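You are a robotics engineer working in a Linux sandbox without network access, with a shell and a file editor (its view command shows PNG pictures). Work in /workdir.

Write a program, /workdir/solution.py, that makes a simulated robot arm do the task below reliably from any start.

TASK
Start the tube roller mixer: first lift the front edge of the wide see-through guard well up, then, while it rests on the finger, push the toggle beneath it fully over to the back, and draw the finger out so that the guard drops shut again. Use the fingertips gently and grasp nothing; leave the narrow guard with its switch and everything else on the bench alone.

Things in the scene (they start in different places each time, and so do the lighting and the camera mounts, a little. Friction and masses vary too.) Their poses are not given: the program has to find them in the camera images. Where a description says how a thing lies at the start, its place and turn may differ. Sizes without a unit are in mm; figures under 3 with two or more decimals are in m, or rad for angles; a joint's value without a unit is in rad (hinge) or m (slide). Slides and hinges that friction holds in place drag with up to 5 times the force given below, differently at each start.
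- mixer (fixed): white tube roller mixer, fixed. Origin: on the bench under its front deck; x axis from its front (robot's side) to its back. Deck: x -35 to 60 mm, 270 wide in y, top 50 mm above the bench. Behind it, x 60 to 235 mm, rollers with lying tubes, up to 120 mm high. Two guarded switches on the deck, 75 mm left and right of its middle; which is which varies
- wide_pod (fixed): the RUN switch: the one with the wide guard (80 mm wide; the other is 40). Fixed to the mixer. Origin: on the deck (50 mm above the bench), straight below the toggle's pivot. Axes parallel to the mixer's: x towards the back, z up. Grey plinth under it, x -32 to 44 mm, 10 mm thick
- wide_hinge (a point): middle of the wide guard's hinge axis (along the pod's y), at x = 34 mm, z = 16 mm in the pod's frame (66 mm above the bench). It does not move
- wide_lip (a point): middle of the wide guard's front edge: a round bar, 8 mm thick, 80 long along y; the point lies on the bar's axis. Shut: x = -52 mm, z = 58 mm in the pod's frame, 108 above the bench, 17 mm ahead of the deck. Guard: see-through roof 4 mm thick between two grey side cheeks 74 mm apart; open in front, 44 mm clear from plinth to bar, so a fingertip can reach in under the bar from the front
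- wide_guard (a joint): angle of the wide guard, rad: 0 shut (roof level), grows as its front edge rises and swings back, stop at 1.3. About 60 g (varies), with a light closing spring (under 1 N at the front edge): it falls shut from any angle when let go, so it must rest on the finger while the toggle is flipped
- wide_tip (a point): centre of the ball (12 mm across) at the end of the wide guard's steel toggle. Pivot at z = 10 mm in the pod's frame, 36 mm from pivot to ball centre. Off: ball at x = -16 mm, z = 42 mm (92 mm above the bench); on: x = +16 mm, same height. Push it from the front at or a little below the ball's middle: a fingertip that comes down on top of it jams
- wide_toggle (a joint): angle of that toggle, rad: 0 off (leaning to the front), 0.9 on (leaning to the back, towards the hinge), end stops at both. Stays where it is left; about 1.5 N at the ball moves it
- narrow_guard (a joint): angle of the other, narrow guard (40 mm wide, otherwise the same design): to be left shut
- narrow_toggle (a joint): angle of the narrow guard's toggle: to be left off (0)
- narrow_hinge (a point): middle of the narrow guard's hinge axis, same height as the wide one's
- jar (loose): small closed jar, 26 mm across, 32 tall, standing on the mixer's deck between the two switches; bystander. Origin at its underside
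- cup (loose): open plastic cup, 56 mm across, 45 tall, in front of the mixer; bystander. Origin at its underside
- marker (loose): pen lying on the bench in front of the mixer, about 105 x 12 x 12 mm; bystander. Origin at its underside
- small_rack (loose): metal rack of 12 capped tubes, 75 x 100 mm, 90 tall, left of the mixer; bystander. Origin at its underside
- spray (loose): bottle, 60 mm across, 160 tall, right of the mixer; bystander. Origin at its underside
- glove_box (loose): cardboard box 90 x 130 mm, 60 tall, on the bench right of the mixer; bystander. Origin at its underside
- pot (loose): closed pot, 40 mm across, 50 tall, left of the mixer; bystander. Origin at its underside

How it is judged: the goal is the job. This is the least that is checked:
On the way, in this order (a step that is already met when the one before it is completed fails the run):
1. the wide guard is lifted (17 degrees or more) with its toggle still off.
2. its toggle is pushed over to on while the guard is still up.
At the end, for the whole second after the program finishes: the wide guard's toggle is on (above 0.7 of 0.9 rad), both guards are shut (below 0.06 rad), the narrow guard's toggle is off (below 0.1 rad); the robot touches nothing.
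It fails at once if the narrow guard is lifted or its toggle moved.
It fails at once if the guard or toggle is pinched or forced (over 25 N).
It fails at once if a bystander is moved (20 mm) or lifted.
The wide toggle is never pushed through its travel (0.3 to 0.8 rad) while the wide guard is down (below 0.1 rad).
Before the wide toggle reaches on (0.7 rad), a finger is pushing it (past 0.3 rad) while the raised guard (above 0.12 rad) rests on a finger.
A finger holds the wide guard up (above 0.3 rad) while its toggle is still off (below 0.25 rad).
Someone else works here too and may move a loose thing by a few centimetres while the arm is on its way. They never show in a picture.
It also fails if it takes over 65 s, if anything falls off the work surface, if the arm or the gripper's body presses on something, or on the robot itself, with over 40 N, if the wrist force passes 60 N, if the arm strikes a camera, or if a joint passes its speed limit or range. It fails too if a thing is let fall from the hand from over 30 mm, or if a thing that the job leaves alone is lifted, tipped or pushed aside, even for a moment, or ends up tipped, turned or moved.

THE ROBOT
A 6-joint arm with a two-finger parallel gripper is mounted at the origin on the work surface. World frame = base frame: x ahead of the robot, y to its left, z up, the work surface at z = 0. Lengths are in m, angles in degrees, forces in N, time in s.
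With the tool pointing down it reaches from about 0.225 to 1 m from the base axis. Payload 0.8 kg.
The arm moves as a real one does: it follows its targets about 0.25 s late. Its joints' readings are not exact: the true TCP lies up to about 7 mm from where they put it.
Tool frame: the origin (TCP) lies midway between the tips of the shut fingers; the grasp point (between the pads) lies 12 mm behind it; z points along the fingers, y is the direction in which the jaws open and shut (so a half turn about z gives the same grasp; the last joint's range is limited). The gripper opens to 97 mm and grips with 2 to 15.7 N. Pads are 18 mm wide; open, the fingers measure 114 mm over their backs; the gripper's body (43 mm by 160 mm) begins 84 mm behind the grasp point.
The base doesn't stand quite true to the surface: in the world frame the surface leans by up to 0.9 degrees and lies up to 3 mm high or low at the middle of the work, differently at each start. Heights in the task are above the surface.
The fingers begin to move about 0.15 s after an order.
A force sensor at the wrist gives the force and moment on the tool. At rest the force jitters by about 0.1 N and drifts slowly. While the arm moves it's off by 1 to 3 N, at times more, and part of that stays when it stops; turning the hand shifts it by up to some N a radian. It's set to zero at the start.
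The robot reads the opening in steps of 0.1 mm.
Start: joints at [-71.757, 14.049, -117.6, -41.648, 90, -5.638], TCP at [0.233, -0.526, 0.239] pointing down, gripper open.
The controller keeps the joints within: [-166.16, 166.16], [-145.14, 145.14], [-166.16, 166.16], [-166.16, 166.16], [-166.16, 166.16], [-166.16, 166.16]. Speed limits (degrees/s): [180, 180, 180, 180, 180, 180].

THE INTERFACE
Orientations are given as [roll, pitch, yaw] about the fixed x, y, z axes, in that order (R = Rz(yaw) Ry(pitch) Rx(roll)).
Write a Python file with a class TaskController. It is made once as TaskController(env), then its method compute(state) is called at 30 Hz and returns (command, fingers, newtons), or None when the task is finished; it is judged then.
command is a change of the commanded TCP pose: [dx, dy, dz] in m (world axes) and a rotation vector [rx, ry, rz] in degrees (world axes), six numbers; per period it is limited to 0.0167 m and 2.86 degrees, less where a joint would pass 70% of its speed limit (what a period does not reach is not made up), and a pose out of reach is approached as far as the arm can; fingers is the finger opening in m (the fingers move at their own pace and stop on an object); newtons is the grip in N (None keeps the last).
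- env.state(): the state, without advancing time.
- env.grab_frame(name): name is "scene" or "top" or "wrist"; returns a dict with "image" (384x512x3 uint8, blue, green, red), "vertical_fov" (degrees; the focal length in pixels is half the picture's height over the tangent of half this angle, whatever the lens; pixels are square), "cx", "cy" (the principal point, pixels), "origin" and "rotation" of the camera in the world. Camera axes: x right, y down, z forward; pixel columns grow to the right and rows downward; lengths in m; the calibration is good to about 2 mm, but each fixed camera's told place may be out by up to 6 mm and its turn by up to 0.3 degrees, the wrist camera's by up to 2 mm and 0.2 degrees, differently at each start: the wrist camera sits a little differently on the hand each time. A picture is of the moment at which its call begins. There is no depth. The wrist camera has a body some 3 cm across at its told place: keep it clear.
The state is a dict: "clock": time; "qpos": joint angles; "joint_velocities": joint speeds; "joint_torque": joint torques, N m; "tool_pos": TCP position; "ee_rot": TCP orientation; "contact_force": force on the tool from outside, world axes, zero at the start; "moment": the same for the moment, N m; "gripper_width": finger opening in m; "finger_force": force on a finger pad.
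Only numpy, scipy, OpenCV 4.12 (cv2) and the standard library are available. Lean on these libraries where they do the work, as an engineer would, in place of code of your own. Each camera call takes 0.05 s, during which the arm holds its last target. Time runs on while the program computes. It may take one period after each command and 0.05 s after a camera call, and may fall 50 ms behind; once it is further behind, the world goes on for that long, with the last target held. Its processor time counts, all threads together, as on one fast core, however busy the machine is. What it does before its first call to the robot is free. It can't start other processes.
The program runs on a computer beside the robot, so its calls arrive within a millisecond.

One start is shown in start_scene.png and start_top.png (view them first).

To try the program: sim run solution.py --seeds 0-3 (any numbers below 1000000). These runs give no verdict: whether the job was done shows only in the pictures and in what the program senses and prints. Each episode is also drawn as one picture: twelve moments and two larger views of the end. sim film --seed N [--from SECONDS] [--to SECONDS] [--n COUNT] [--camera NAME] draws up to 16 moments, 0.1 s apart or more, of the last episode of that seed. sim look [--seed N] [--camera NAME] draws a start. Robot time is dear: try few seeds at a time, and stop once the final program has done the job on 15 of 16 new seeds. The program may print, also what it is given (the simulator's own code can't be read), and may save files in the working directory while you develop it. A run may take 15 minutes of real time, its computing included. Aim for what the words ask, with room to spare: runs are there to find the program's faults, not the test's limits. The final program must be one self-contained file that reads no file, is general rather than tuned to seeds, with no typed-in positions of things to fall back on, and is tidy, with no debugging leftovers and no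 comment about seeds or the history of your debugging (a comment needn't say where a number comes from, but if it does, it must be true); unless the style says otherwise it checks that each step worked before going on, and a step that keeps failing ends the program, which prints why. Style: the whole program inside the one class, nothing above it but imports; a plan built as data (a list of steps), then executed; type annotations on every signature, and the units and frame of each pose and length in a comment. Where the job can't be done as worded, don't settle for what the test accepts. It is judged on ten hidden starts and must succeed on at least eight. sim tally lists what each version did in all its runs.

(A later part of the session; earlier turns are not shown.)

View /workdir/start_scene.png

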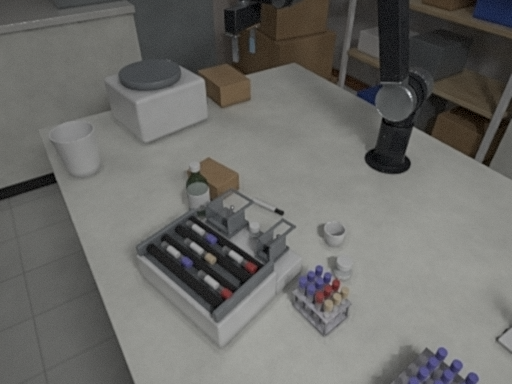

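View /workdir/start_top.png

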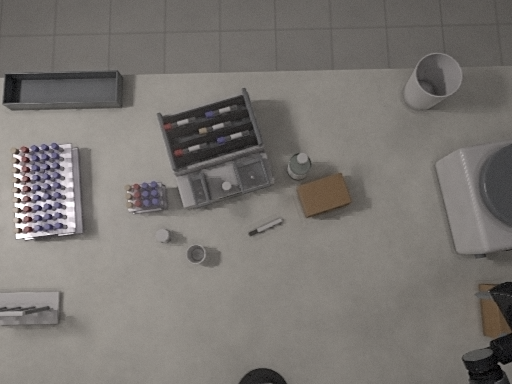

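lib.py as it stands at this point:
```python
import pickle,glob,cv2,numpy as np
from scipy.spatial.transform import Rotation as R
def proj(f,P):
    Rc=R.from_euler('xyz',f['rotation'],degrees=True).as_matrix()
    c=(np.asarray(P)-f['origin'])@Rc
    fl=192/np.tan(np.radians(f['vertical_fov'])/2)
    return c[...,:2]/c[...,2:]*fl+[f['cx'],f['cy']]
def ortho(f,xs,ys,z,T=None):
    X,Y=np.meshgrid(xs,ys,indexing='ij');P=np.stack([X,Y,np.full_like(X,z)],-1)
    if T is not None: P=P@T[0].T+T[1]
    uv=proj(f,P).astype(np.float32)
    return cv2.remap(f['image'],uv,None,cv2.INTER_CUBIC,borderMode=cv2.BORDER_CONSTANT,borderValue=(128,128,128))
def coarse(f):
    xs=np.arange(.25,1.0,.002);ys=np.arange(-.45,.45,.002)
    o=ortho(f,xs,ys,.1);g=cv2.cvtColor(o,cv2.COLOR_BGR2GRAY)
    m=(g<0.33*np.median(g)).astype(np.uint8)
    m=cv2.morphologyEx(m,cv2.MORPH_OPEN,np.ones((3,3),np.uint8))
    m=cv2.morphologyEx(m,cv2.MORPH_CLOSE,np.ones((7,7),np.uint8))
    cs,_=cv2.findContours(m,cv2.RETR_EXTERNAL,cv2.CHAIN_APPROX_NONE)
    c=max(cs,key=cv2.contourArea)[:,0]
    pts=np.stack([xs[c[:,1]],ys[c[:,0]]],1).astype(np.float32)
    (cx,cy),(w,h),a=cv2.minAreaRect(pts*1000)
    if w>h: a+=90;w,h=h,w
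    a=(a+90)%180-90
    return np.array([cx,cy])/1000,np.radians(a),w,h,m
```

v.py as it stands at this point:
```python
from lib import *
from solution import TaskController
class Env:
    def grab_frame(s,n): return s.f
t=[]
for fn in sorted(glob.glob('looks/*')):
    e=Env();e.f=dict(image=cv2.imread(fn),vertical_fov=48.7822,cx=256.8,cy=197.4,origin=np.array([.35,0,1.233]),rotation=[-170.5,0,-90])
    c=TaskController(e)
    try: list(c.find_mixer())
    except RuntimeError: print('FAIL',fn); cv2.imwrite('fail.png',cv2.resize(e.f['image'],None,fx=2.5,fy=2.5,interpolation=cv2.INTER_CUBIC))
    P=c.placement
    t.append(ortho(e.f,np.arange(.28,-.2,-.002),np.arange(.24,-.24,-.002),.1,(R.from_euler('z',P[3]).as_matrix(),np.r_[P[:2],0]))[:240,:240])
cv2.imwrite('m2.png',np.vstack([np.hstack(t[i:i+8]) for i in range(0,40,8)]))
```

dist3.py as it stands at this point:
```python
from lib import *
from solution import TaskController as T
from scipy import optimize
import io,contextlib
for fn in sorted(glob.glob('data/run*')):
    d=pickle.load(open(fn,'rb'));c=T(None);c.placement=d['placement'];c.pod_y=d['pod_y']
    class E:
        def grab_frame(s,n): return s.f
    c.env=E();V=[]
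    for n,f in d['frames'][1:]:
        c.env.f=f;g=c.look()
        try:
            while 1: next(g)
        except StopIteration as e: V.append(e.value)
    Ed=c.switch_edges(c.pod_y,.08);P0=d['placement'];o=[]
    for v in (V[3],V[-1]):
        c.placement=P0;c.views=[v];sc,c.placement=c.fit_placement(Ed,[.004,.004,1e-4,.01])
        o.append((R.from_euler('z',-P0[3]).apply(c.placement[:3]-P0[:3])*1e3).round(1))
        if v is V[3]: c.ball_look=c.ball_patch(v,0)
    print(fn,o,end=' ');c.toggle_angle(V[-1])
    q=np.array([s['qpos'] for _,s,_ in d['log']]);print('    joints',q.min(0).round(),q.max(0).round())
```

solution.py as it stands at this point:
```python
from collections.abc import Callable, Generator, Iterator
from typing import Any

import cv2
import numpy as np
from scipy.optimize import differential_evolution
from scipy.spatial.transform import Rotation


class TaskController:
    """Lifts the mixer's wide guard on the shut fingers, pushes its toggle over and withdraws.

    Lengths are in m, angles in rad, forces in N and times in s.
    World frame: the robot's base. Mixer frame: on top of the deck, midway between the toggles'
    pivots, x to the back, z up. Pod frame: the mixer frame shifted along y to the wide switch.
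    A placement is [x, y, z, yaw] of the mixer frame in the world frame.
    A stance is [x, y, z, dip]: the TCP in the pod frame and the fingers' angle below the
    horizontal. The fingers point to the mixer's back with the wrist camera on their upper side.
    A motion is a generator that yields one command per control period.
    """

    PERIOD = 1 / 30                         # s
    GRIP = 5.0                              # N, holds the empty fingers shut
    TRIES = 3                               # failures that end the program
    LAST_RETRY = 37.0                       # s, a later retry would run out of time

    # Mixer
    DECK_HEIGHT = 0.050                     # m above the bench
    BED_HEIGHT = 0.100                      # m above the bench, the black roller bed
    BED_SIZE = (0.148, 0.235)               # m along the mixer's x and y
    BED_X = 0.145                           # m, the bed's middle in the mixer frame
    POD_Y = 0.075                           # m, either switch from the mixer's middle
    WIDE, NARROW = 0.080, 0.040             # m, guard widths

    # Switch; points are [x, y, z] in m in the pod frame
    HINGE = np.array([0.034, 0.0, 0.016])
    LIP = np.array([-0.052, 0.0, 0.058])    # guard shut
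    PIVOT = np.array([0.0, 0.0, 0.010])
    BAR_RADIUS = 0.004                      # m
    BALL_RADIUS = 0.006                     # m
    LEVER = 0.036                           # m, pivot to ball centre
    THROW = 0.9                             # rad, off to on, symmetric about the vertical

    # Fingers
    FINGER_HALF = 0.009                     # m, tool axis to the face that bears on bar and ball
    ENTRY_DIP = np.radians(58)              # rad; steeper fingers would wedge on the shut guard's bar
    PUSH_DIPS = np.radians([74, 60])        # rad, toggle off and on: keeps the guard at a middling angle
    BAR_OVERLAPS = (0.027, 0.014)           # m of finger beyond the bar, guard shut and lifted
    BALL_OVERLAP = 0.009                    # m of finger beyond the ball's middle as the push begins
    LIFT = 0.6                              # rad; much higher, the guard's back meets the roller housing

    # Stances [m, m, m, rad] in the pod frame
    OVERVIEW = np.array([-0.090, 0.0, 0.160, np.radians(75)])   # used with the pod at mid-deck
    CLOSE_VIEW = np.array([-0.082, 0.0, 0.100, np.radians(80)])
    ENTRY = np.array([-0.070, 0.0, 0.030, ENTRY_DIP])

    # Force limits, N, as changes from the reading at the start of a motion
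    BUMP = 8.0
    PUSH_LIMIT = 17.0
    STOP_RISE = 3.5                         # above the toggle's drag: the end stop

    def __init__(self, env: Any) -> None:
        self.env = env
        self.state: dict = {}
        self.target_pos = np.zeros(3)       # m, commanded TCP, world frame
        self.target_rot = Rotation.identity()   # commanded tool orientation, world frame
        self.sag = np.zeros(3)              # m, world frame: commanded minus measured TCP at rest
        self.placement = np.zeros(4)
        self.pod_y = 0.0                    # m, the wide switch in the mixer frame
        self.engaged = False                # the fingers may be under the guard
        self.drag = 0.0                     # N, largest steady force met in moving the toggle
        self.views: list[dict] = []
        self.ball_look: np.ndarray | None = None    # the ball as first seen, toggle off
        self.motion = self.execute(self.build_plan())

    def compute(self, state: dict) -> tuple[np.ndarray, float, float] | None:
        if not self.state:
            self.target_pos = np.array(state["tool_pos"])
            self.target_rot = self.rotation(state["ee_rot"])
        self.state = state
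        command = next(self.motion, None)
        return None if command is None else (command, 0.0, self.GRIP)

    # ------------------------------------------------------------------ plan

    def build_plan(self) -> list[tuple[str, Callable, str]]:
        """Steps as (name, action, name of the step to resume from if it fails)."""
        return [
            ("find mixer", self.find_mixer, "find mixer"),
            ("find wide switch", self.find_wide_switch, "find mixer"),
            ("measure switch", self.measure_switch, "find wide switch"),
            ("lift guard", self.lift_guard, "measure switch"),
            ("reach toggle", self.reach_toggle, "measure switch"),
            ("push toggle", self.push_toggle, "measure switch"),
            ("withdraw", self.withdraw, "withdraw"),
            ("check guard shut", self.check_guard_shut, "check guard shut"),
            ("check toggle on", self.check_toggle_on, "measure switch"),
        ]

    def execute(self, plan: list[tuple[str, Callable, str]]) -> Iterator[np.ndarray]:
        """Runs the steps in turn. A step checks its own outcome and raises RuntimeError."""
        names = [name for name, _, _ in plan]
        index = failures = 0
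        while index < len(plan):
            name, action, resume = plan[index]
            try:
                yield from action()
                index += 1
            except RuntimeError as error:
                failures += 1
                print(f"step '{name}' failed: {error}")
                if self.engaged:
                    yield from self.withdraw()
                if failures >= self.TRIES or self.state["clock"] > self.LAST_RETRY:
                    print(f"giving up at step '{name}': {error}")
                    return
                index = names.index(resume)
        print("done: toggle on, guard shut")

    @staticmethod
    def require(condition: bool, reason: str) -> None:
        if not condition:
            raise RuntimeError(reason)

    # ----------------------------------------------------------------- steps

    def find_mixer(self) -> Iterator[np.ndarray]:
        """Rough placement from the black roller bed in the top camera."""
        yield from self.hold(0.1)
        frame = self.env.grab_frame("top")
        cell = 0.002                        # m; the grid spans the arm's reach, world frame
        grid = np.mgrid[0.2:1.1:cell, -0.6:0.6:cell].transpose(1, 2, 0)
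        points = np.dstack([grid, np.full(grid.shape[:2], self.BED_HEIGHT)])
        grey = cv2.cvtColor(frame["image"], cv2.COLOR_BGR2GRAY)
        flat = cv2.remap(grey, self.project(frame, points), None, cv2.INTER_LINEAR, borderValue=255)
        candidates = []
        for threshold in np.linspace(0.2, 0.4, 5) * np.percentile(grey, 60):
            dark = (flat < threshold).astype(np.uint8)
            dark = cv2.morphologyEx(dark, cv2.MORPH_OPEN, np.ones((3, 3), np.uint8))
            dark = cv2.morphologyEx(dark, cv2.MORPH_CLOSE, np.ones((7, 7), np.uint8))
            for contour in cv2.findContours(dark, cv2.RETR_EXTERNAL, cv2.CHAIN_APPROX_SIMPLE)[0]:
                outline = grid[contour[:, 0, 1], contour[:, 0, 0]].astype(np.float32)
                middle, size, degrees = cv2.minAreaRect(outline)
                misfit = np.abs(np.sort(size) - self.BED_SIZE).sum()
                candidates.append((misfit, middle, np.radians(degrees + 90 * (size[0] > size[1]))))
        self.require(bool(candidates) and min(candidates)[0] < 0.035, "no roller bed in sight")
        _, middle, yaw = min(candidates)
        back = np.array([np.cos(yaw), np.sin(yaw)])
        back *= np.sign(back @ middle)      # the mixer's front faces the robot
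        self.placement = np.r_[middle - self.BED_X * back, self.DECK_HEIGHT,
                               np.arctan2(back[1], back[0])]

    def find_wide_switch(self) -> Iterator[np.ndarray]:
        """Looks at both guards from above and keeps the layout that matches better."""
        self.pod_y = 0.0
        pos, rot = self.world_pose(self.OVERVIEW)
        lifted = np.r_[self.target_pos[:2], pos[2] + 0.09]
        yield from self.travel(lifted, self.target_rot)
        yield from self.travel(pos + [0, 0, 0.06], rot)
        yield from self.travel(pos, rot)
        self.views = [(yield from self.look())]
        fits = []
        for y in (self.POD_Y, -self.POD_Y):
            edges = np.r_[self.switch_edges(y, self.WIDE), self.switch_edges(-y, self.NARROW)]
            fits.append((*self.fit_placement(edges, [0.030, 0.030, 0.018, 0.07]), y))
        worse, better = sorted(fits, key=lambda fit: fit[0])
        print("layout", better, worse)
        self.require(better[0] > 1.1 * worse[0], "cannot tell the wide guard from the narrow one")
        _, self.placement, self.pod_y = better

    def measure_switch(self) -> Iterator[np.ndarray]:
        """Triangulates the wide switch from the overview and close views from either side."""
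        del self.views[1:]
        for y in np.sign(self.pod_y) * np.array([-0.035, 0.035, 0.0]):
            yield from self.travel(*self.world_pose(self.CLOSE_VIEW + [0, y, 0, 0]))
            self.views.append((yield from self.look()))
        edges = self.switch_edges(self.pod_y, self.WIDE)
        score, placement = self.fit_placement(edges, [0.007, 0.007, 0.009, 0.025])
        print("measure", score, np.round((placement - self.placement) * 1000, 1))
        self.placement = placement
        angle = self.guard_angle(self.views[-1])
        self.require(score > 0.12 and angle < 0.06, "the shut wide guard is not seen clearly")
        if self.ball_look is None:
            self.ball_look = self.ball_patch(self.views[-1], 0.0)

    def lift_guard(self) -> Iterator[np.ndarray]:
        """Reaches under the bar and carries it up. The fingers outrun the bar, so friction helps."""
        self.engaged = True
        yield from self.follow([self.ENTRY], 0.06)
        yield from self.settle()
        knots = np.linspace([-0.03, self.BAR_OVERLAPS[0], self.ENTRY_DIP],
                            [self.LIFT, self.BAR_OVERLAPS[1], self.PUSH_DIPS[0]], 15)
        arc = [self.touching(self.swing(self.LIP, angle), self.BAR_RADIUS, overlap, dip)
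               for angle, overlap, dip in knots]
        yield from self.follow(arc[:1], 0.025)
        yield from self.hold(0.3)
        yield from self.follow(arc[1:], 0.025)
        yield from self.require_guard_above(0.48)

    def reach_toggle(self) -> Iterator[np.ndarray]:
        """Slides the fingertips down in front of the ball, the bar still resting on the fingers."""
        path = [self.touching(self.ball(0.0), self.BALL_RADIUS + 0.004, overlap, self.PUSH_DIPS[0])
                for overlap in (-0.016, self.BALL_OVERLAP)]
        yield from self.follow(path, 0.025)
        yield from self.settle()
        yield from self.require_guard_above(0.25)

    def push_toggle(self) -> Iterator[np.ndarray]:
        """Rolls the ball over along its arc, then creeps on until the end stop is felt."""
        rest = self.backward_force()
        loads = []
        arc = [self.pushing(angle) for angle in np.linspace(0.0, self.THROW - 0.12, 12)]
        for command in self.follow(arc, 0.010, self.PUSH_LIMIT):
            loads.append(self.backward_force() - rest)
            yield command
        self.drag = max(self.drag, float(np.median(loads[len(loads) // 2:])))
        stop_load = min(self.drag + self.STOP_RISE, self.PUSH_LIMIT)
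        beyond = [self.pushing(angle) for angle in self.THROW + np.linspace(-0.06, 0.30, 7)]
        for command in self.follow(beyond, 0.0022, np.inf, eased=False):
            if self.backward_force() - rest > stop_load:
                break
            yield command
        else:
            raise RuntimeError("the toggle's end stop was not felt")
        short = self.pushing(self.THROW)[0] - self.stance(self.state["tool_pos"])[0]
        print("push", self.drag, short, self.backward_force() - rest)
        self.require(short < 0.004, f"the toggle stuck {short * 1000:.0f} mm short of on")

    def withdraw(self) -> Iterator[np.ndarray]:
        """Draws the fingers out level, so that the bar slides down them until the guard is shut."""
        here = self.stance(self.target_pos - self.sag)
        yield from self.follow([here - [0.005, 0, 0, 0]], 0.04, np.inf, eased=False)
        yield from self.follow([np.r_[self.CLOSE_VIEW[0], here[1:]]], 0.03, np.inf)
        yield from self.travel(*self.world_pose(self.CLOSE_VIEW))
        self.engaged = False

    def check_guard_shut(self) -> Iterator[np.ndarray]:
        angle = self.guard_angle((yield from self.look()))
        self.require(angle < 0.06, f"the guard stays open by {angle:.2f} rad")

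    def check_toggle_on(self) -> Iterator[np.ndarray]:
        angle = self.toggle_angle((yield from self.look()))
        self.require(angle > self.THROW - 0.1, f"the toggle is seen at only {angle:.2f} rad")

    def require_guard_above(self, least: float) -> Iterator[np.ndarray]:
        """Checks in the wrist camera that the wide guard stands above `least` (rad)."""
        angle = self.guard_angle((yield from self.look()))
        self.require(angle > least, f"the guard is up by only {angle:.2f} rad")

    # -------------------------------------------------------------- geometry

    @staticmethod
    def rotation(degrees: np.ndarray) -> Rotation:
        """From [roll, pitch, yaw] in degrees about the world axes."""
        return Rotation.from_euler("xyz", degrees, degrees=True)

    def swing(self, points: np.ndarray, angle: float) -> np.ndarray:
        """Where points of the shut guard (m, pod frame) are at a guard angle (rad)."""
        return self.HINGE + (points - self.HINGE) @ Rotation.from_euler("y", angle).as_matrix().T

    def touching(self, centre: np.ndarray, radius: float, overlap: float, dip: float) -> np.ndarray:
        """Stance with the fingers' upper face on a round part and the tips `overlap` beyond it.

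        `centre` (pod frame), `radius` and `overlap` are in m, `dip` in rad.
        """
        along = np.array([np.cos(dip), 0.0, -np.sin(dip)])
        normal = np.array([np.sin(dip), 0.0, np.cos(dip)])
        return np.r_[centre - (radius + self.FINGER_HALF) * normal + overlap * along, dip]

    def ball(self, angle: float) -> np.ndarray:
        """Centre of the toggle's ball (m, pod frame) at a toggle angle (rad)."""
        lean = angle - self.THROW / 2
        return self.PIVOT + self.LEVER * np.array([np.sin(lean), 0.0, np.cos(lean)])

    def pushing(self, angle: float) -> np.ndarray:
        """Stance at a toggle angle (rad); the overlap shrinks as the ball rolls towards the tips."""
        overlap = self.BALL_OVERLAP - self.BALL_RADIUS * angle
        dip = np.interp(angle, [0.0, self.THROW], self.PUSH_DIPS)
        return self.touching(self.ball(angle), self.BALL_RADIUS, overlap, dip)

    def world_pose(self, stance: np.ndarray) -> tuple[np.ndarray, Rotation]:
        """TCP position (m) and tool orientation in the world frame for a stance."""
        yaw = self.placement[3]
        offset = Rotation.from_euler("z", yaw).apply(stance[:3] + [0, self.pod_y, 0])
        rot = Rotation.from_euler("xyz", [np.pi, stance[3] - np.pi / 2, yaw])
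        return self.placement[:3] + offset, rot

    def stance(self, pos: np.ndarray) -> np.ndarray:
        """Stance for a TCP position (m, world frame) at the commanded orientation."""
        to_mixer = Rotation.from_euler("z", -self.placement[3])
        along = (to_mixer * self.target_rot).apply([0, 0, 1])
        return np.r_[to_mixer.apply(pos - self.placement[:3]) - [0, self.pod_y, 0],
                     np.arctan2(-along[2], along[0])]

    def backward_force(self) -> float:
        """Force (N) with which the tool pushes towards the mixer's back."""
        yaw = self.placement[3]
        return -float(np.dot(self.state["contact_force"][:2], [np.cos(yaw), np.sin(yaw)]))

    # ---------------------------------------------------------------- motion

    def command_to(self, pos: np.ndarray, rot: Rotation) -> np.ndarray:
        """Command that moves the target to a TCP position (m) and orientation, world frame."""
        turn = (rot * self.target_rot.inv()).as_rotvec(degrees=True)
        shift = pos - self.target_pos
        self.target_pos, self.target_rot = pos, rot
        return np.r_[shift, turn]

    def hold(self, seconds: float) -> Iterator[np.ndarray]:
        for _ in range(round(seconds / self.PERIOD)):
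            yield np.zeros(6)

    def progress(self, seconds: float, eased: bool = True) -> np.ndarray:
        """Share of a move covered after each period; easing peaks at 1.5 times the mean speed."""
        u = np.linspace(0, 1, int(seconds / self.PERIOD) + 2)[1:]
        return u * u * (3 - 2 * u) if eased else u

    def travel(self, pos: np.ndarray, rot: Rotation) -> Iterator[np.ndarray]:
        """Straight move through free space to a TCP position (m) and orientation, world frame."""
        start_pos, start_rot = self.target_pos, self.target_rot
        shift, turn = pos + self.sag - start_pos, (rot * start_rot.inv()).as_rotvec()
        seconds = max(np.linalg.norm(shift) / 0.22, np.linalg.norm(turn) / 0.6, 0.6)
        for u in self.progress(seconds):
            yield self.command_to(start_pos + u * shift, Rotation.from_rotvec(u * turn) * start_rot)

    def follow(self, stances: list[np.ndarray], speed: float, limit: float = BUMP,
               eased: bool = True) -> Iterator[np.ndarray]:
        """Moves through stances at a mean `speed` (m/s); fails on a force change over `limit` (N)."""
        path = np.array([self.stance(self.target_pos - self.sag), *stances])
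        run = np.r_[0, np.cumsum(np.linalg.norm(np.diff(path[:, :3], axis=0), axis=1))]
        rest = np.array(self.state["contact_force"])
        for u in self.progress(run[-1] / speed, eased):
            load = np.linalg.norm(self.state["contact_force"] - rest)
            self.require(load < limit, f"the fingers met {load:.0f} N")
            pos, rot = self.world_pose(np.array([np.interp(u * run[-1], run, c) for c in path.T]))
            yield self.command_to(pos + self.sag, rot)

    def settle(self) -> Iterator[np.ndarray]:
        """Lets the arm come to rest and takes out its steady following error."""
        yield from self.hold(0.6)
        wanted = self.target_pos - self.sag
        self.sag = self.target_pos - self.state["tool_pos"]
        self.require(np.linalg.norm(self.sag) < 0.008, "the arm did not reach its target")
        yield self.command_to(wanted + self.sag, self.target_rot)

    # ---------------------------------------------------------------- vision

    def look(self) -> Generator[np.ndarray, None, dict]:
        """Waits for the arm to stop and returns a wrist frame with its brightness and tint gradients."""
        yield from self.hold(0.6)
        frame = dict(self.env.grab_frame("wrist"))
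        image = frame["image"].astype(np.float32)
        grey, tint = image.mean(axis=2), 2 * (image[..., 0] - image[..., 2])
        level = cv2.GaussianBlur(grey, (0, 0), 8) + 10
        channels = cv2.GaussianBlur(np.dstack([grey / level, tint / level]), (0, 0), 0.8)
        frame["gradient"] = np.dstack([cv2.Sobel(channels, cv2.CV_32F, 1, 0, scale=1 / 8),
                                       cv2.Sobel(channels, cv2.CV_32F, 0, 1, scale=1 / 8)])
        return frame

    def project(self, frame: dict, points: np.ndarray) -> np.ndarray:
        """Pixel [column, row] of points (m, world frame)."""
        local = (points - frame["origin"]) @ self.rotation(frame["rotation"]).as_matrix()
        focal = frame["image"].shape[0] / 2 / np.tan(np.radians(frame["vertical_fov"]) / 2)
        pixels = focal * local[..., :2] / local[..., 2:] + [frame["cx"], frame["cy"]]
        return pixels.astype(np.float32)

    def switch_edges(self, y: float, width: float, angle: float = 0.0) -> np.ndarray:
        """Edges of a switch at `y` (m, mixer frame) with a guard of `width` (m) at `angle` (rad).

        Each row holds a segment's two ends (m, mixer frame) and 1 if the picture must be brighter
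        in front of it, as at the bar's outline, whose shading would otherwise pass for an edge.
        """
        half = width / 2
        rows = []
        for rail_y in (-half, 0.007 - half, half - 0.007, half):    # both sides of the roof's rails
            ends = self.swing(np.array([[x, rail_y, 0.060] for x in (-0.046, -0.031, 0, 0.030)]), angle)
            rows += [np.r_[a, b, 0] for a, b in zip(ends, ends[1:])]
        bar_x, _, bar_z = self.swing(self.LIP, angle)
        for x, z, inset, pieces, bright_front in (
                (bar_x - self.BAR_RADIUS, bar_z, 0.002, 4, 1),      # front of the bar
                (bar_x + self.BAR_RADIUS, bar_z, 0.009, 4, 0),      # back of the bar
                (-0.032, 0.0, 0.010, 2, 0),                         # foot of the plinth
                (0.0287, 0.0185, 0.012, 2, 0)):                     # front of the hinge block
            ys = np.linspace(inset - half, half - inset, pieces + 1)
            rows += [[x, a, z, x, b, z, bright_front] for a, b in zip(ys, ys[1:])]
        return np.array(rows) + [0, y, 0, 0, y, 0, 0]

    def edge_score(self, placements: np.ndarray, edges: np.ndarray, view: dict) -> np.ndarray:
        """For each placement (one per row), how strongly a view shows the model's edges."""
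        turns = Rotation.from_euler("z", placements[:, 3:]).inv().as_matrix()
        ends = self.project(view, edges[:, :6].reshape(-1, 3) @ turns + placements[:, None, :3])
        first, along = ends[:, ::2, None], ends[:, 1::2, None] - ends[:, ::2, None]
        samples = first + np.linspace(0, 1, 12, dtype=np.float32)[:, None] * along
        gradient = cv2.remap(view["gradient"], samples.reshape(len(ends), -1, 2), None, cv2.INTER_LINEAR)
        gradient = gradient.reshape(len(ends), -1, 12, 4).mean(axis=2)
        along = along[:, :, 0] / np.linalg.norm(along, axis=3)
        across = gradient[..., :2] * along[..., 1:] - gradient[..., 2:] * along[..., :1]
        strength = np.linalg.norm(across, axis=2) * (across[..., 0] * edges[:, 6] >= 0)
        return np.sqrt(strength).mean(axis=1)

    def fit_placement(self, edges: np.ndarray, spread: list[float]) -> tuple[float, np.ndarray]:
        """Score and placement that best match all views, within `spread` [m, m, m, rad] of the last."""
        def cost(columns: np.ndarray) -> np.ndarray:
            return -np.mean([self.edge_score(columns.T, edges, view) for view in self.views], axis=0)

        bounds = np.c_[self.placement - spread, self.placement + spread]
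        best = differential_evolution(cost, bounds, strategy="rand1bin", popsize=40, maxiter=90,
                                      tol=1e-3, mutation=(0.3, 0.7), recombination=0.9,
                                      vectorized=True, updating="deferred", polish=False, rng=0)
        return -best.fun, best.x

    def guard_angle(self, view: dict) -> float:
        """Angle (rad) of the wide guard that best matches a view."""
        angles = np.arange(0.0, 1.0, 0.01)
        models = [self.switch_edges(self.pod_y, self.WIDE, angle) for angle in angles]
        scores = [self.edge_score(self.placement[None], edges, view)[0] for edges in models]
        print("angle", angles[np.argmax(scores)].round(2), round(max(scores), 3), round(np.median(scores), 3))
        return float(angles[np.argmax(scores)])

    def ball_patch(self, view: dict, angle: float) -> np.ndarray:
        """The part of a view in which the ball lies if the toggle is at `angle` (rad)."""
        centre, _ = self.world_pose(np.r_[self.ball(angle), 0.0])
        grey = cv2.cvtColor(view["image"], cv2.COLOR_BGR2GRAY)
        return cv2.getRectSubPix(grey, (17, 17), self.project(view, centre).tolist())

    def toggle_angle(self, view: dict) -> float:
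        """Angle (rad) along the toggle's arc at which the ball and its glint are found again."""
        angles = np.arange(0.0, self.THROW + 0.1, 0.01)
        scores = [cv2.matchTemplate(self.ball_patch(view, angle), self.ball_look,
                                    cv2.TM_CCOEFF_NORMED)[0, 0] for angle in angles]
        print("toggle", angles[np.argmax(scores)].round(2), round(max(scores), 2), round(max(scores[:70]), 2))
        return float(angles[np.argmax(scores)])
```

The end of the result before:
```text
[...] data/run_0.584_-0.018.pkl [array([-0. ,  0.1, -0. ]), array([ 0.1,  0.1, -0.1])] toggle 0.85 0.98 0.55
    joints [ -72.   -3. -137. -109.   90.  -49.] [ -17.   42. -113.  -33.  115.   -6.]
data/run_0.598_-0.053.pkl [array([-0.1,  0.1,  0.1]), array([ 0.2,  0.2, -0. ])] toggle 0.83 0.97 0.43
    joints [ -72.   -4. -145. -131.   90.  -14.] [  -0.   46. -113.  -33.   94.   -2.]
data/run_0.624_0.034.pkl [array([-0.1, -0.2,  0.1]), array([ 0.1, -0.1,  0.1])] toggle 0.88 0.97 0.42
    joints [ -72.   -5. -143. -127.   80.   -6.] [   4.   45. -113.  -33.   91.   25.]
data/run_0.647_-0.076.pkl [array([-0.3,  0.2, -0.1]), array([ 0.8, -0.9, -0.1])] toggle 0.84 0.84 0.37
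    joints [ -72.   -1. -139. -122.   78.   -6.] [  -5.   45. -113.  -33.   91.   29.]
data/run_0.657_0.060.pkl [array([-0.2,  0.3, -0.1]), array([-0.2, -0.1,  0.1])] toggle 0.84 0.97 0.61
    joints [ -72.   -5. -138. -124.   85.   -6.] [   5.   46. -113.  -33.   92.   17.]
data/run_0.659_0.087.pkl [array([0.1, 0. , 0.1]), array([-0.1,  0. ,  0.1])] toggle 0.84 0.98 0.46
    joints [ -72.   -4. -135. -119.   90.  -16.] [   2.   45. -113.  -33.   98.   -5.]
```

```bash
cd /workdir; cat solution.py shim.py > exp.py; cat >> exp.py <<'E'
B2=TaskController
class TaskController(B2):
    def snap(self,tag):
        f=self.env.grab_frame('wrist'); self.frames[-1][1]['tag']=tag
        print(tag,np.round(self.stance(self.state['tool_pos'])*1e3,1),np.round(self.state['contact_force'],1))
    def push_toggle(self):
        self.snap('ready')
        yield from super().push_toggle()
        yield from self.hold(.5); self.snap('stop')
        here=self.stance(self.target_pos-self.sag)
        yield from self.follow([here+[.0012,0,0,0]],.002,np.inf); yield from self.hold(.6); self.snap('harder')
        for k in (1,2,3,5,9):
            yield from self.follow([here-[.001*k,0,0,0]],.01,np.inf); yield from self.hold(.6); self.snap(f'back{k}')
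        yield from self.hold(1.5); self.snap('later')
E
sim run exp.py --seeds 7; cat > v.py <<'E'
from lib import *
d=pickle.load(open('data/run_0.659_0.087.pkl','rb'));P=d['placement'];Rm=R.from_euler('z',P[3])
W=lambda p:Rm.apply(np.array(p)+[0,d['pod_y'],0])+P[:3]
t=[]
for n,f in d['frames']:
    if 'tag' not in f: continue
    im=cv2.resize(cv2.convertScaleAbs(f['image'],alpha=3,beta=-120),None,fx=6,fy=6,interpolation=cv2.INTER_CUBIC)
    a=0 if f['tag']=='ready' else .9
    c=[.036*np.sin(a-.45),0,.01+.036*np.cos(a-.45)];uv=proj(f,W([c,np.add(c,[0,.006,0])]))
    u,v=((uv[0]+.5)*6).astype(int)
    cv2.circle(im,(u,v),int(6*np.linalg.norm(uv[1]-uv[0])),(0,0,255),1)
    im=im[v-200:v+250,u-170:u+170].copy();cv2.putText(im,f['tag'],(5,25),0,.8,(0,255,0));t.append(im)
t.append(t[0]*0)
cv2.imwrite('m.png',np.vstack([np.hstack(t[:5]),np.hstack(t[5:10])]))
E
python v.py
```

View /workdir/m.png

```text
seed 7: ran (38.61 s, 1.01 s of it while the program computed)
  peaks (forces smoothed over 0.04 s; joint_speed as a share of its limit): {'wrist_N': 11.94, 'joint_speed': 0.52}
  printed:
    layout (np.float64(0.2674529254436493), array([0.65811507, 0.08757437, 0.05847646, 0.12199455]), -0.075) (np.float64(0.2089986652135849), array([0.66054567, 0.06791412, 0.05833439, 0.12089468]), 0.075)
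    measure 0.2760023772716522 [ 0.6 -0.7 -3.1 -0.7]
    angle 0.0 0.285 0.106
    angle 0.59 0.257 0.101
    angle 0.33 0.26 0.101
    ready [-3.1000e+01  1.2000e+00  2.8000e+01  1.2915e+03] [-1.2 -0.1 -0.5]
    push 3.111403439861015 0.0010135577350467479 6.708351796244137
    stop [   3.7    1.1   31.8 1049.9] [-10.5  -0.2   2.3]
    harder [   3.8    1.1   31.7 1049.9] [-12.5  -0.1   3.5]
    back1 [3.9000e+00 1.0000e+00 3.1800e+01 1.0499e+03] [-12.3  -0.2   1.7]
    back2 [3.9000e+00 1.0000e+00 3.1900e+01 1.0499e+03] [-12.5   0.9  -0.2]
    back3 [3.7000e+00 1.0000e+00 3.2100e+01 1.0499e+03] [-9.5  0.7 -1.6]
    back5 [0.0000e+00 6.0000e-01 3.1000e+01 1.0499e+03] [-1.1 -0.1 -0.5]
    back9 [-4.7000e+00  1.0000e+00  3.1900e+01  1.0499e+03] [-0.9  0.4 -0.6]
    later [-4.8000e+00  1.0000e+00  3.1900e+01  1.0499e+03] [-0.8  0.2 -0.5]
    angle 0.0 0.287 0.09
    toggle 0.84 0.98 0.47
    done: toggle on, guard shut
    data/run_0.659_0.087.pkl
seed 7 drawn, picture: /workdir/pics/film_23_7.png
1 run
```

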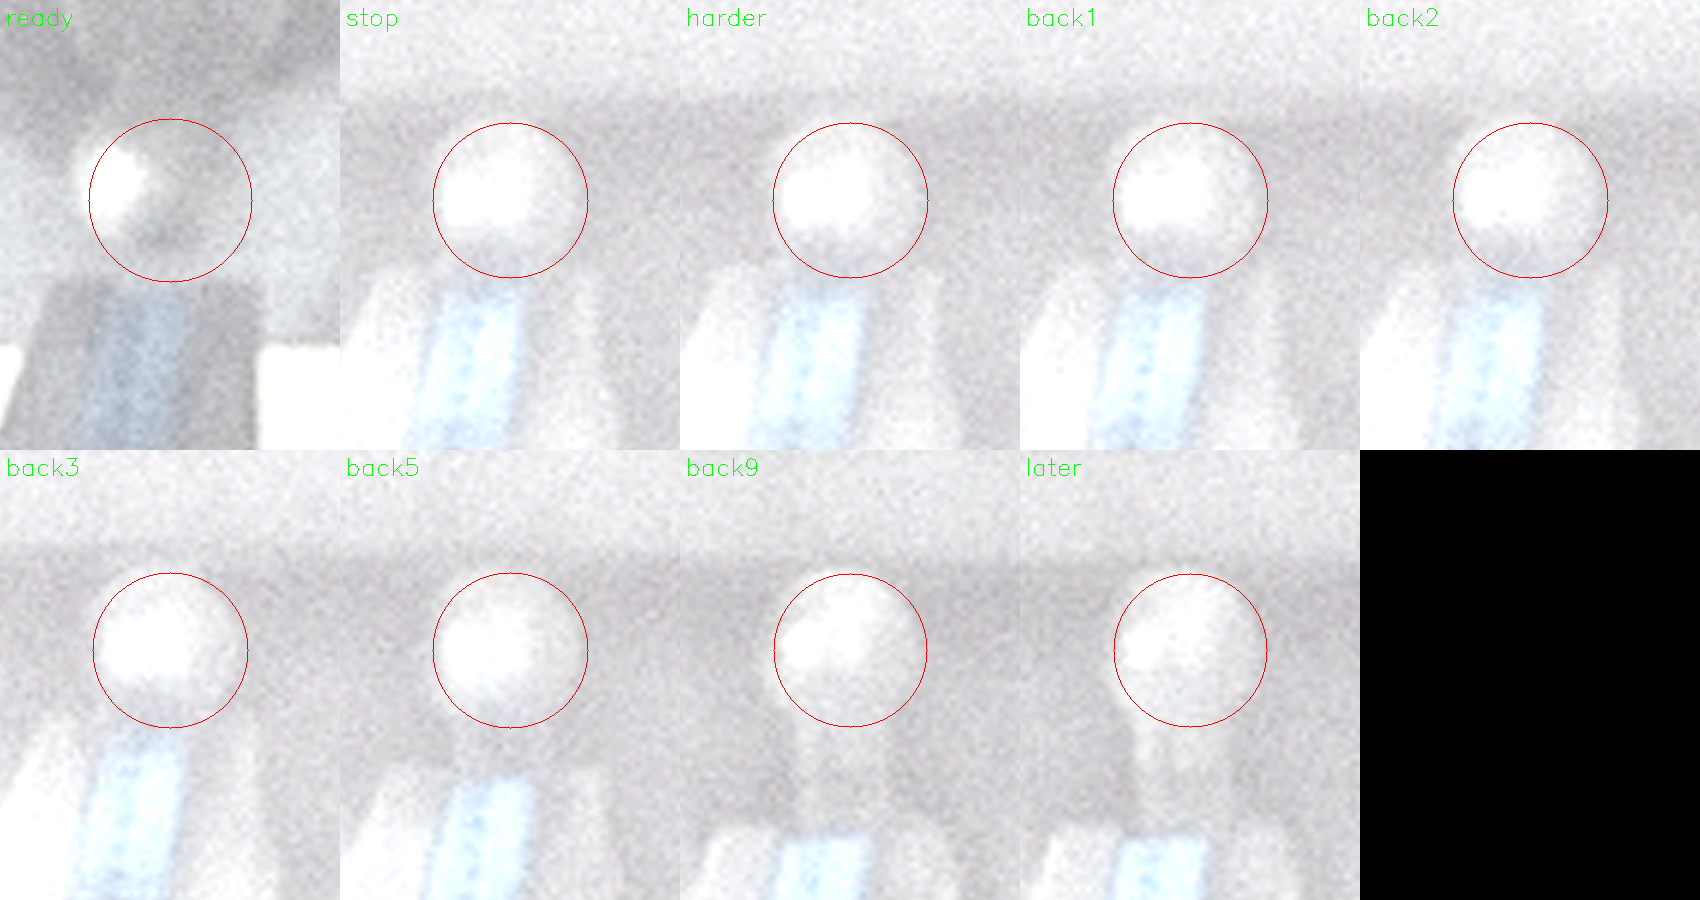

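```bash
cd /workdir; python - <<'E'
s=open('solution.py').read()
def rep(a,b):
    global s
    assert s.count(a)==1,a
    s=s.replace(a,b)
rep("np.linspace(0.2, 0.4, 5)","np.linspace(0.15, 0.65, 15)")
rep("LAST_RETRY = 37.0 ","LAST_RETRY = 35.0 ")
rep('self.find_wide_switch, "find mixer")','self.find_wide_switch, "find wide switch")')
rep("short < 0.004","short < 0.005")
rep("angle > self.THROW - 0.1,","angle > self.THROW - 0.12,")
open('solution.py','w').write(s)
E
for s in $(seq 140 179); do p=$(sim look --seed $s --camera top | awk '{print $2}'); mv $p looks/$s.png; done
cat > v.py <<'E'
from lib import *
import time
from solution import TaskController
class Env:
    def grab_frame(s,n): return s.f
t=[];A=[]
for fn in sorted(glob.glob('looks/*')):
    e=Env();e.f=dict(image=cv2.imread(fn),vertical_fov=48.7822,cx=256.8,cy=197.4,origin=np.array([.35,0,1.233]),rotation=[-170.5,0,-90])
    c=TaskController(e)
    try: list(c.find_mixer())
    except RuntimeError: print('FAIL',fn)
    P=c.placement;A.append((round(np.hypot(*P[:2]),3),round(np.degrees(P[3]-np.arctan2(P[1],P[0]))),fn))
    o=ortho(e.f,np.arange(.28,-.1,-.002),np.arange(.18,-.18,-.002),.1,(R.from_euler('z',P[3]).as_matrix(),np.r_[P[:2],0]))[:190,:180]
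    cv2.rectangle(o,(31,30),(149,104),(0,0,255));t.append(o)
cv2.imwrite('m2.png',np.vstack([np.hstack(t[i:i+10]) for i in range(0,80,10)]))
A.sort();print(A[:5],A[-3:]);A.sort(key=lambda a:a[1]);print(A[:2],A[-2:])
E
python v.py; cat solution.py shim.py > dev.py; for s in 111 113 115 116; do sim run dev.py --seeds $s; done | grep -v "^$"; python dist3.py | grep -B1 joints | head -8
```

View /workdir/m2.png

```text
[(np.float64(0.492), 7, 'looks/172.png'), (np.float64(0.497), 5, 'looks/132.png'), (np.float64(0.512), 16, 'looks/111.png'), (np.float64(0.513), -4, 'looks/173.png'), (np.float64(0.514), -40, 'looks/157.png')] [(np.float64(0.679), 0, 'looks/140.png'), (np.float64(0.685), 14, 'looks/114.png'), (np.float64(0.692), 0, 'looks/119.png')]
[(np.float64(0.514), -40, 'looks/157.png'), (np.float64(0.642), -33, 'looks/141.png')] [(np.float64(0.552), 36, 'looks/129.png'), (np.float64(0.562), 43, 'looks/168.png')]
seed 111: ran (30.75 s, 1.33 s of it while the program computed)
  peaks (forces smoothed over 0.04 s; joint_speed as a share of its limit): {'wrist_N': 10.47, 'joint_speed': 0.65}
  printed:
    layout (np.float64(0.2543524205684662), array([ 0.51329448, -0.07115467,  0.05486289,  0.12074258]), 0.075) (np.float64(0.20016615092754364), array([ 0.51121119, -0.05134577,  0.05486701,  0.12081784]), -0.075)
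    measure 0.27109119296073914 [-0.5  0.4 -0.3 -4.7]
    angle 0.0 0.283 0.102
    angle 0.59 0.226 0.091
    angle 0.31 0.225 0.091
    push 2.578382313836643 0.0008111396663223855 6.376738131322099
    angle 0.0 0.275 0.084
    toggle 0.84 0.98 0.4
    done: toggle on, guard shut
    data/run_0.513_-0.071.pkl
seed 111 drawn, picture: /workdir/pics/film_24_111.png
1 run
seed 113: ran (30.23 s, 1.92 s of it while the program computed)
  peaks (forces smoothed over 0.04 s; joint_speed as a share of its limit): {'wrist_N': 8.71, 'joint_speed': 0.55}
  printed:
    layout (np.float64(0.26859763264656067), array([ 0.53766098, -0.13271671,  0.05533021, -0.0616793 ]), -0.075) (np.float64(0.19989530742168427), array([ 0.53643401, -0.15285825,  0.05510049, -0.06274157]), 0.075)
    measure 0.27674153447151184 [ 0.2 -0.2 -0.9  0.8]
    angle 0.0 0.289 0.096
    angle 0.59 0.189 0.096
    angle 0.35 0.207 0.088
    push 3.0139887487148043 0.002666562975317598 6.598018714129057
    angle 0.0 0.281 0.089
    toggle 0.88 0.98 0.38
    done: toggle on, guard shut
    data/run_0.538_-0.133.pkl
seed 113 drawn, picture: /workdir/pics/film_25_113.png
1 run
seed 115: ran (30.07 s, 0.92 s of it while the program computed)
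  peaks (forces smoothed over 0.04 s; joint_speed as a share of its limit): {'wrist_N': 9.59, 'joint_speed': 0.36}
  printed:
    layout (np.float64(0.2137775421142578), array([0.62790887, 0.10953299, 0.05147903, 0.7152832 ]), -0.075) (np.float64(0.16566963493824005), array([0.61460651, 0.12492874, 0.04913135, 0.71782747]), 0.075)
    measure 0.2161615639925003 [ 0.3  0.2 -0.1  0.1]
    angle 0.0 0.219 0.107
    angle 0.62 0.185 0.095
    angle 0.35 0.223 0.09
    push 5.863143355812852 0.0020195769832416785 10.160589835638563
    angle 0.0 0.216 0.094
    toggle 0.86 0.98 0.42
    done: toggle on, guard shut
    data/run_0.628_0.110.pkl
seed 115 drawn, picture: /workdir/pics/film_26_115.png
1 run
seed 116: ran (30.3 s, 0.85 s of it while the program computed)
  peaks (forces smoothed over 0.04 s; joint_speed as a share of its limit): {'wrist_N': 10.78, 'joint_speed': 0.62}
  printed:
    layout (np.float64(0.20329700410366058), array([0.49322258, 0.18511651, 0.05689085, 0.40292809]), -0.075) (np.float64(0.16543076932430267), array([0.48722542, 0.20183165, 0.03598996, 0.40322322]), 0.075)
    measure 0.19589795172214508 [ 0.8  0.2 -0.4 -3.7]
    angle 0.0 0.194 0.104
    angle 0.59 0.188 0.103
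    angle 0.36 0.211 0.094
    push 2.964269942539454 0.0025414237533448467 6.594529118320191
    angle 0.0 0.192 0.1
    toggle 0.87 0.98 0.51
    done: toggle on, guard shut
    data/run_0.494_0.185.pkl
seed 116 drawn, picture: /workdir/pics/film_27_116.png
1 run
data/run_0.494_0.185.pkl [array([-0.2,  0.1,  0.1]), array([-0. ,  0.1,  0.1])] toggle 0.88 0.98 0.5
    joints [ -72.  -19. -153. -139.   90.  -25.] [  12.   47. -113.  -33.  103.   -6.]
data/run_0.513_-0.071.pkl [array([0.1, 0.1, 0.1]), array([0. , 0.1, 0.1])] toggle 0.84 0.98 0.41
    joints [ -72.   -8. -158. -149.   90.  -29.] [  -5.   52. -113.  -33.  100.   -6.]
data/run_0.538_-0.133.pkl [array([ 0.1,  0.1, -0. ]), array([0.1, 0.1, 0.1])] toggle 0.88 0.98 0.38
    joints [ -72.   -4. -147. -128.   90.  -33.] [ -25.   45. -113.  -33.  107.   -6.]
data/run_0.553_-0.138.pkl [array([ 0.1, -0.1,  0.1]), array([ 0.3, -0.2,  0.1])] toggle 0.85 0.98 0.42
    joints [ -72.   -3. -150. -136.   75.   -6.] [ -11.   48. -113.  -33.   90.   34.]
```

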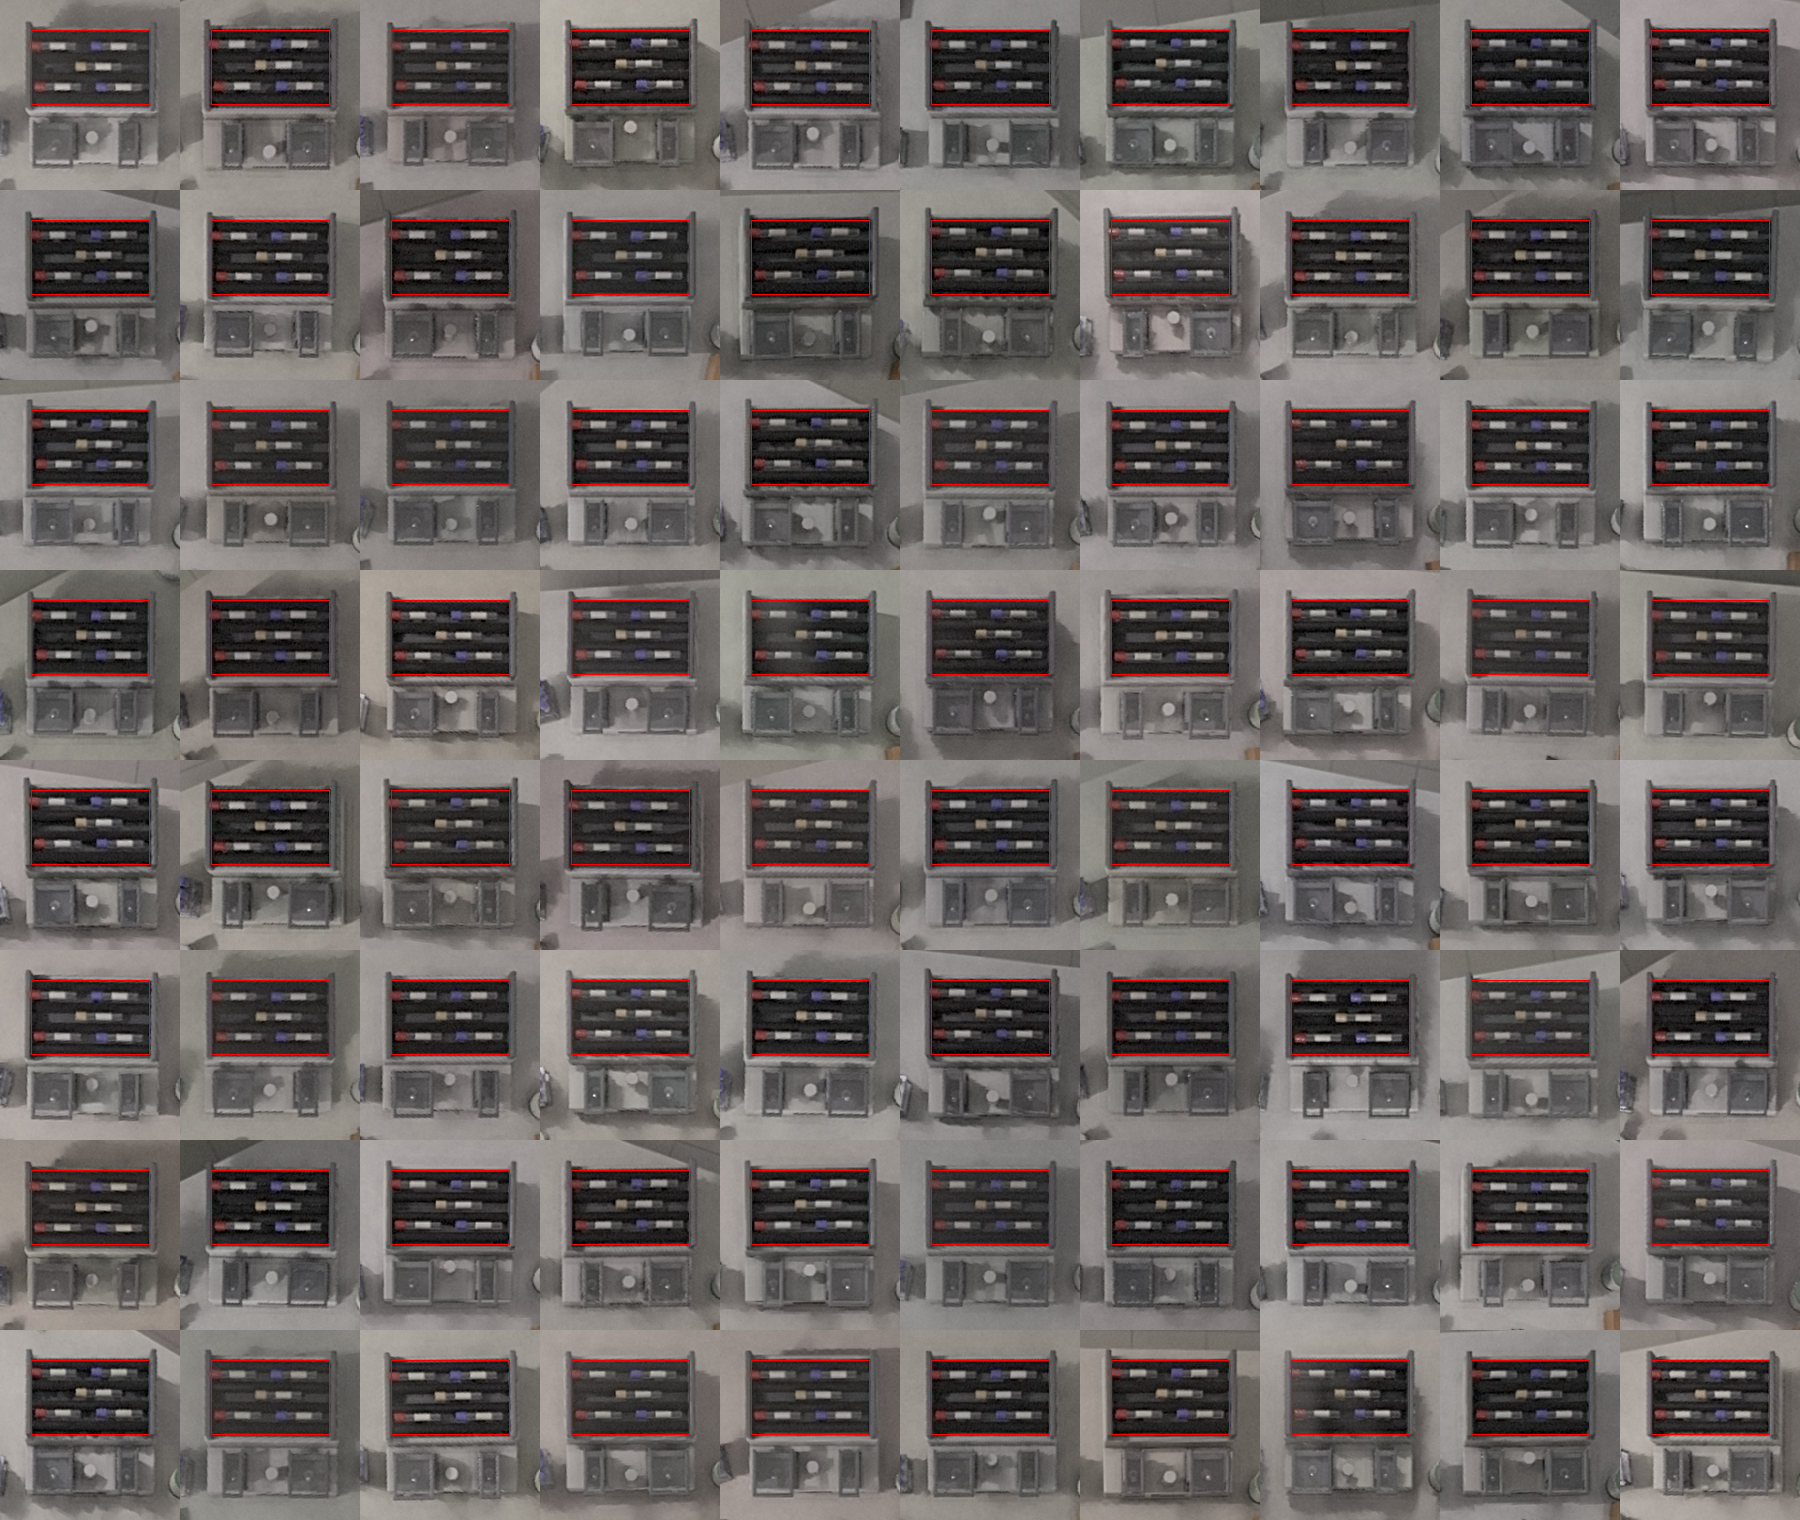

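```bash
cd /workdir; python - <<'E'
from lib import *
d=pickle.load(open('data/run_0.513_-0.071.pkl','rb'))
S={}
for n,s,_ in d['log']: S.setdefault(n,[]).append((abs(s['joint_velocities']).max(),s['clock']))
for n,v in S.items(): print(n,np.round(max(v),1),round(v[0][1],1))
s=open('solution.py').read()
def rep(a,b):
    global s
    assert s.count(a)==1,a
    s=s.replace(a,b)
rep("        yield from self.travel(*self.world_pose(self.CLOSE_VIEW))\n        self.engaged","        yield from self.follow([self.CLOSE_VIEW], 0.055, np.inf)\n        self.engaged")
rep("self.follow([self.ENTRY], 0.06)","self.follow([self.ENTRY], 0.055)")
open('solution.py','w').write(s)
E
cat solution.py shim.py > dev.py; for s in 172 132 157; do sim run dev.py --seeds $s; done | grep -v "^$"; python dist3.py | grep -B1 joints | head -10
cat solution.py shim.py > exp.py; cat >> exp.py <<'E'
B2=TaskController
class TaskController(B2):
    first=True
    def push_toggle(self):
        if self.first:
            self.first=False
            yield from self.follow([self.pushing(a) for a in np.linspace(0,.65,8)],.01,17); yield from self.hold(3.5)
        else: yield from super().push_toggle()
E
sim run exp.py --seeds 4
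```

```text
find mixer [0.3 0. ] 0.0
find wide switch [37.1  2.4] 0.1
measure switch [20.7  7. ] 4.2
lift guard [83.9 10.2] 9.0
reach toggle [ 9.5 17. ] 15.6
push toggle [10.7 21.2] 19.2
withdraw [116.3  28.1] 24.6
check guard shut [108.1  28.2] 28.1
check toggle on [ 1.9 28.8] 28.8
seed 172: ran (31.69 s, 1.01 s of it while the program computed)
  peaks (forces smoothed over 0.04 s; joint_speed as a share of its limit): {'wrist_N': 12.52, 'joint_speed': 0.44}
  printed:
    layout (np.float64(0.23468153178691864), array([0.49241756, 0.08314764, 0.05167245, 0.23859764]), 0.075) (np.float64(0.18489618599414825), array([0.49706598, 0.06479694, 0.04864974, 0.23793109]), -0.075)
    measure 0.25259512662887573 [-0.4  0.5 -2.2  1.2]
    angle 0.0 0.259 0.106
    angle 0.61 0.189 0.091
    angle 0.34 0.219 0.088
    push 3.716377062148075 0.0013014818110960473 7.464795070138148
    angle 0.0 0.263 0.102
    toggle 0.92 0.98 0.43
    done: toggle on, guard shut
    data/run_0.492_0.084.pkl
seed 172 drawn, picture: /workdir/pics/film_28_172.png
1 run
seed 132: ran (32.35 s, 0.77 s of it while the program computed)
  peaks (forces smoothed over 0.04 s; joint_speed as a share of its limit): {'wrist_N': 10.82, 'joint_speed': 0.42}
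  printed:
    layout (np.float64(0.2340822070837021), array([0.50922528, 0.09315766, 0.05719442, 0.21792441]), 0.075) (np.float64(0.1893213987350464), array([0.50491393, 0.11262871, 0.05693132, 0.21802485]), -0.075)
    measure 0.25629717111587524 [-0.1  0.  -0.2  0.3]
    angle 0.0 0.258 0.099
    angle 0.54 0.194 0.101
    angle 0.35 0.232 0.089
    push 4.404999524636974 0.0008313298209704002 7.920626565973662
    angle 0.0 0.264 0.098
    toggle 0.86 0.98 0.24
    done: toggle on, guard shut
    data/run_0.509_0.093.pkl
seed 132 drawn, picture: /workdir/pics/film_29_132.png
1 run
seed 157: ran (31.61 s, 0.76 s of it while the program computed)
  peaks (forces smoothed over 0.04 s; joint_speed as a share of its limit): {'wrist_N': 11.54, 'joint_speed': 0.39}
  printed:
    layout (np.float64(0.26977309584617615), array([ 0.51004113,  0.06870617,  0.05030351, -0.55294861]), -0.075) (np.float64(0.20958960056304932), array([ 0.50007899,  0.05222838,  0.05141016, -0.55414524]), 0.075)
    measure 0.28425827622413635 [ 0.  -0.5  1.1  0.5]
    angle 0.0 0.303 0.11
    angle 0.6 0.322 0.131
    angle 0.33 0.336 0.113
    push 5.092354984266616 0.0003664471428986493 8.872203328550935
    angle 0.0 0.299 0.104
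    toggle 0.89 0.98 0.7
    done: toggle on, guard shut
    data/run_0.510_0.068.pkl
seed 157 drawn, picture: /workdir/pics/film_30_157.png
1 run
data/run_0.492_0.084.pkl [array([-0.2,  0.1, -0.1]), array([-0.4,  0.1, -0.1])] toggle 0.92 0.98 0.44
    joints [ -72.  -16. -158. -153.   90.  -20.] [  16.   55. -113.  -33.   96.    3.]
data/run_0.494_0.185.pkl [array([-0.2,  0.1,  0.1]), array([-0. ,  0.1,  0.1])] toggle 0.88 0.98 0.5
    joints [ -72.  -19. -153. -139.   90.  -25.] [  12.   47. -113.  -33.  103.   -6.]
data/run_0.509_0.093.pkl [array([ 0.3, -0.1, -0.1]), array([ 0.4, -0.1,  0.1])] toggle 0.86 0.98 0.21
    joints [ -72.  -15. -155. -146.   89.  -18.] [  17.   50. -113.  -33.   95.    5.]
data/run_0.510_0.068.pkl [array([-0. , -0.1,  0.1]), array([ 0.1, -0.1,  0.1])] toggle 0.88 0.97 0.71
    joints [ -72.  -14. -158. -142.   70.   -6.] [  12.   50. -113.  -33.   91.   42.]
data/run_0.513_-0.071.pkl [array([0.1, 0.1, 0.1]), array([0. , 0.1, 0.1])] toggle 0.84 0.98 0.41
    joints [ -72.   -8. -158. -149.   90.  -29.] [  -5.   52. -113.  -33.  100.   -6.]
seed 4: ran (53.79 s, 1.32 s of it while the program computed)
  peaks (forces smoothed over 0.04 s; joint_speed as a share of its limit): {'wrist_N': 10.42, 'joint_speed': 0.31}
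  printed:
    layout (np.float64(0.266053169965744), array([ 0.64735978, -0.0755749 ,  0.05518364, -0.60436841]), -0.075) (np.float64(0.2059653252363205), array([ 0.6356053 , -0.09267148,  0.05354682, -0.604464  ]), 0.075)
    measure 0.2756117284297943 [-0.3  0.1 -0.2  4.7]
    angle 0.0 0.27 0.1
    angle 0.6 0.245 0.109
    angle 0.34 0.285 0.107
    angle 0.0 0.264 0.096
    toggle 0.63 0.97 0.97
    step 'check toggle on' failed: the toggle is seen at only 0.63 rad
    measure 0.27506253123283386 [-0.  -0.6 -1.4 -4.9]
    angle 0.0 0.268 0.097
    angle 0.59 0.258 0.101
    angle 0.33 0.275 0.105
    push 0.009961615146080405 0.006779378825566786 6.963945115748892
    step 'push toggle' failed: the toggle stuck 7 mm short of on
    giving up at step 'push toggle': the toggle stuck 7 mm short of on
    data/run_0.647_-0.076.pkl
seed 4 drawn, picture: /workdir/pics/film_31_4.png
1 run
```

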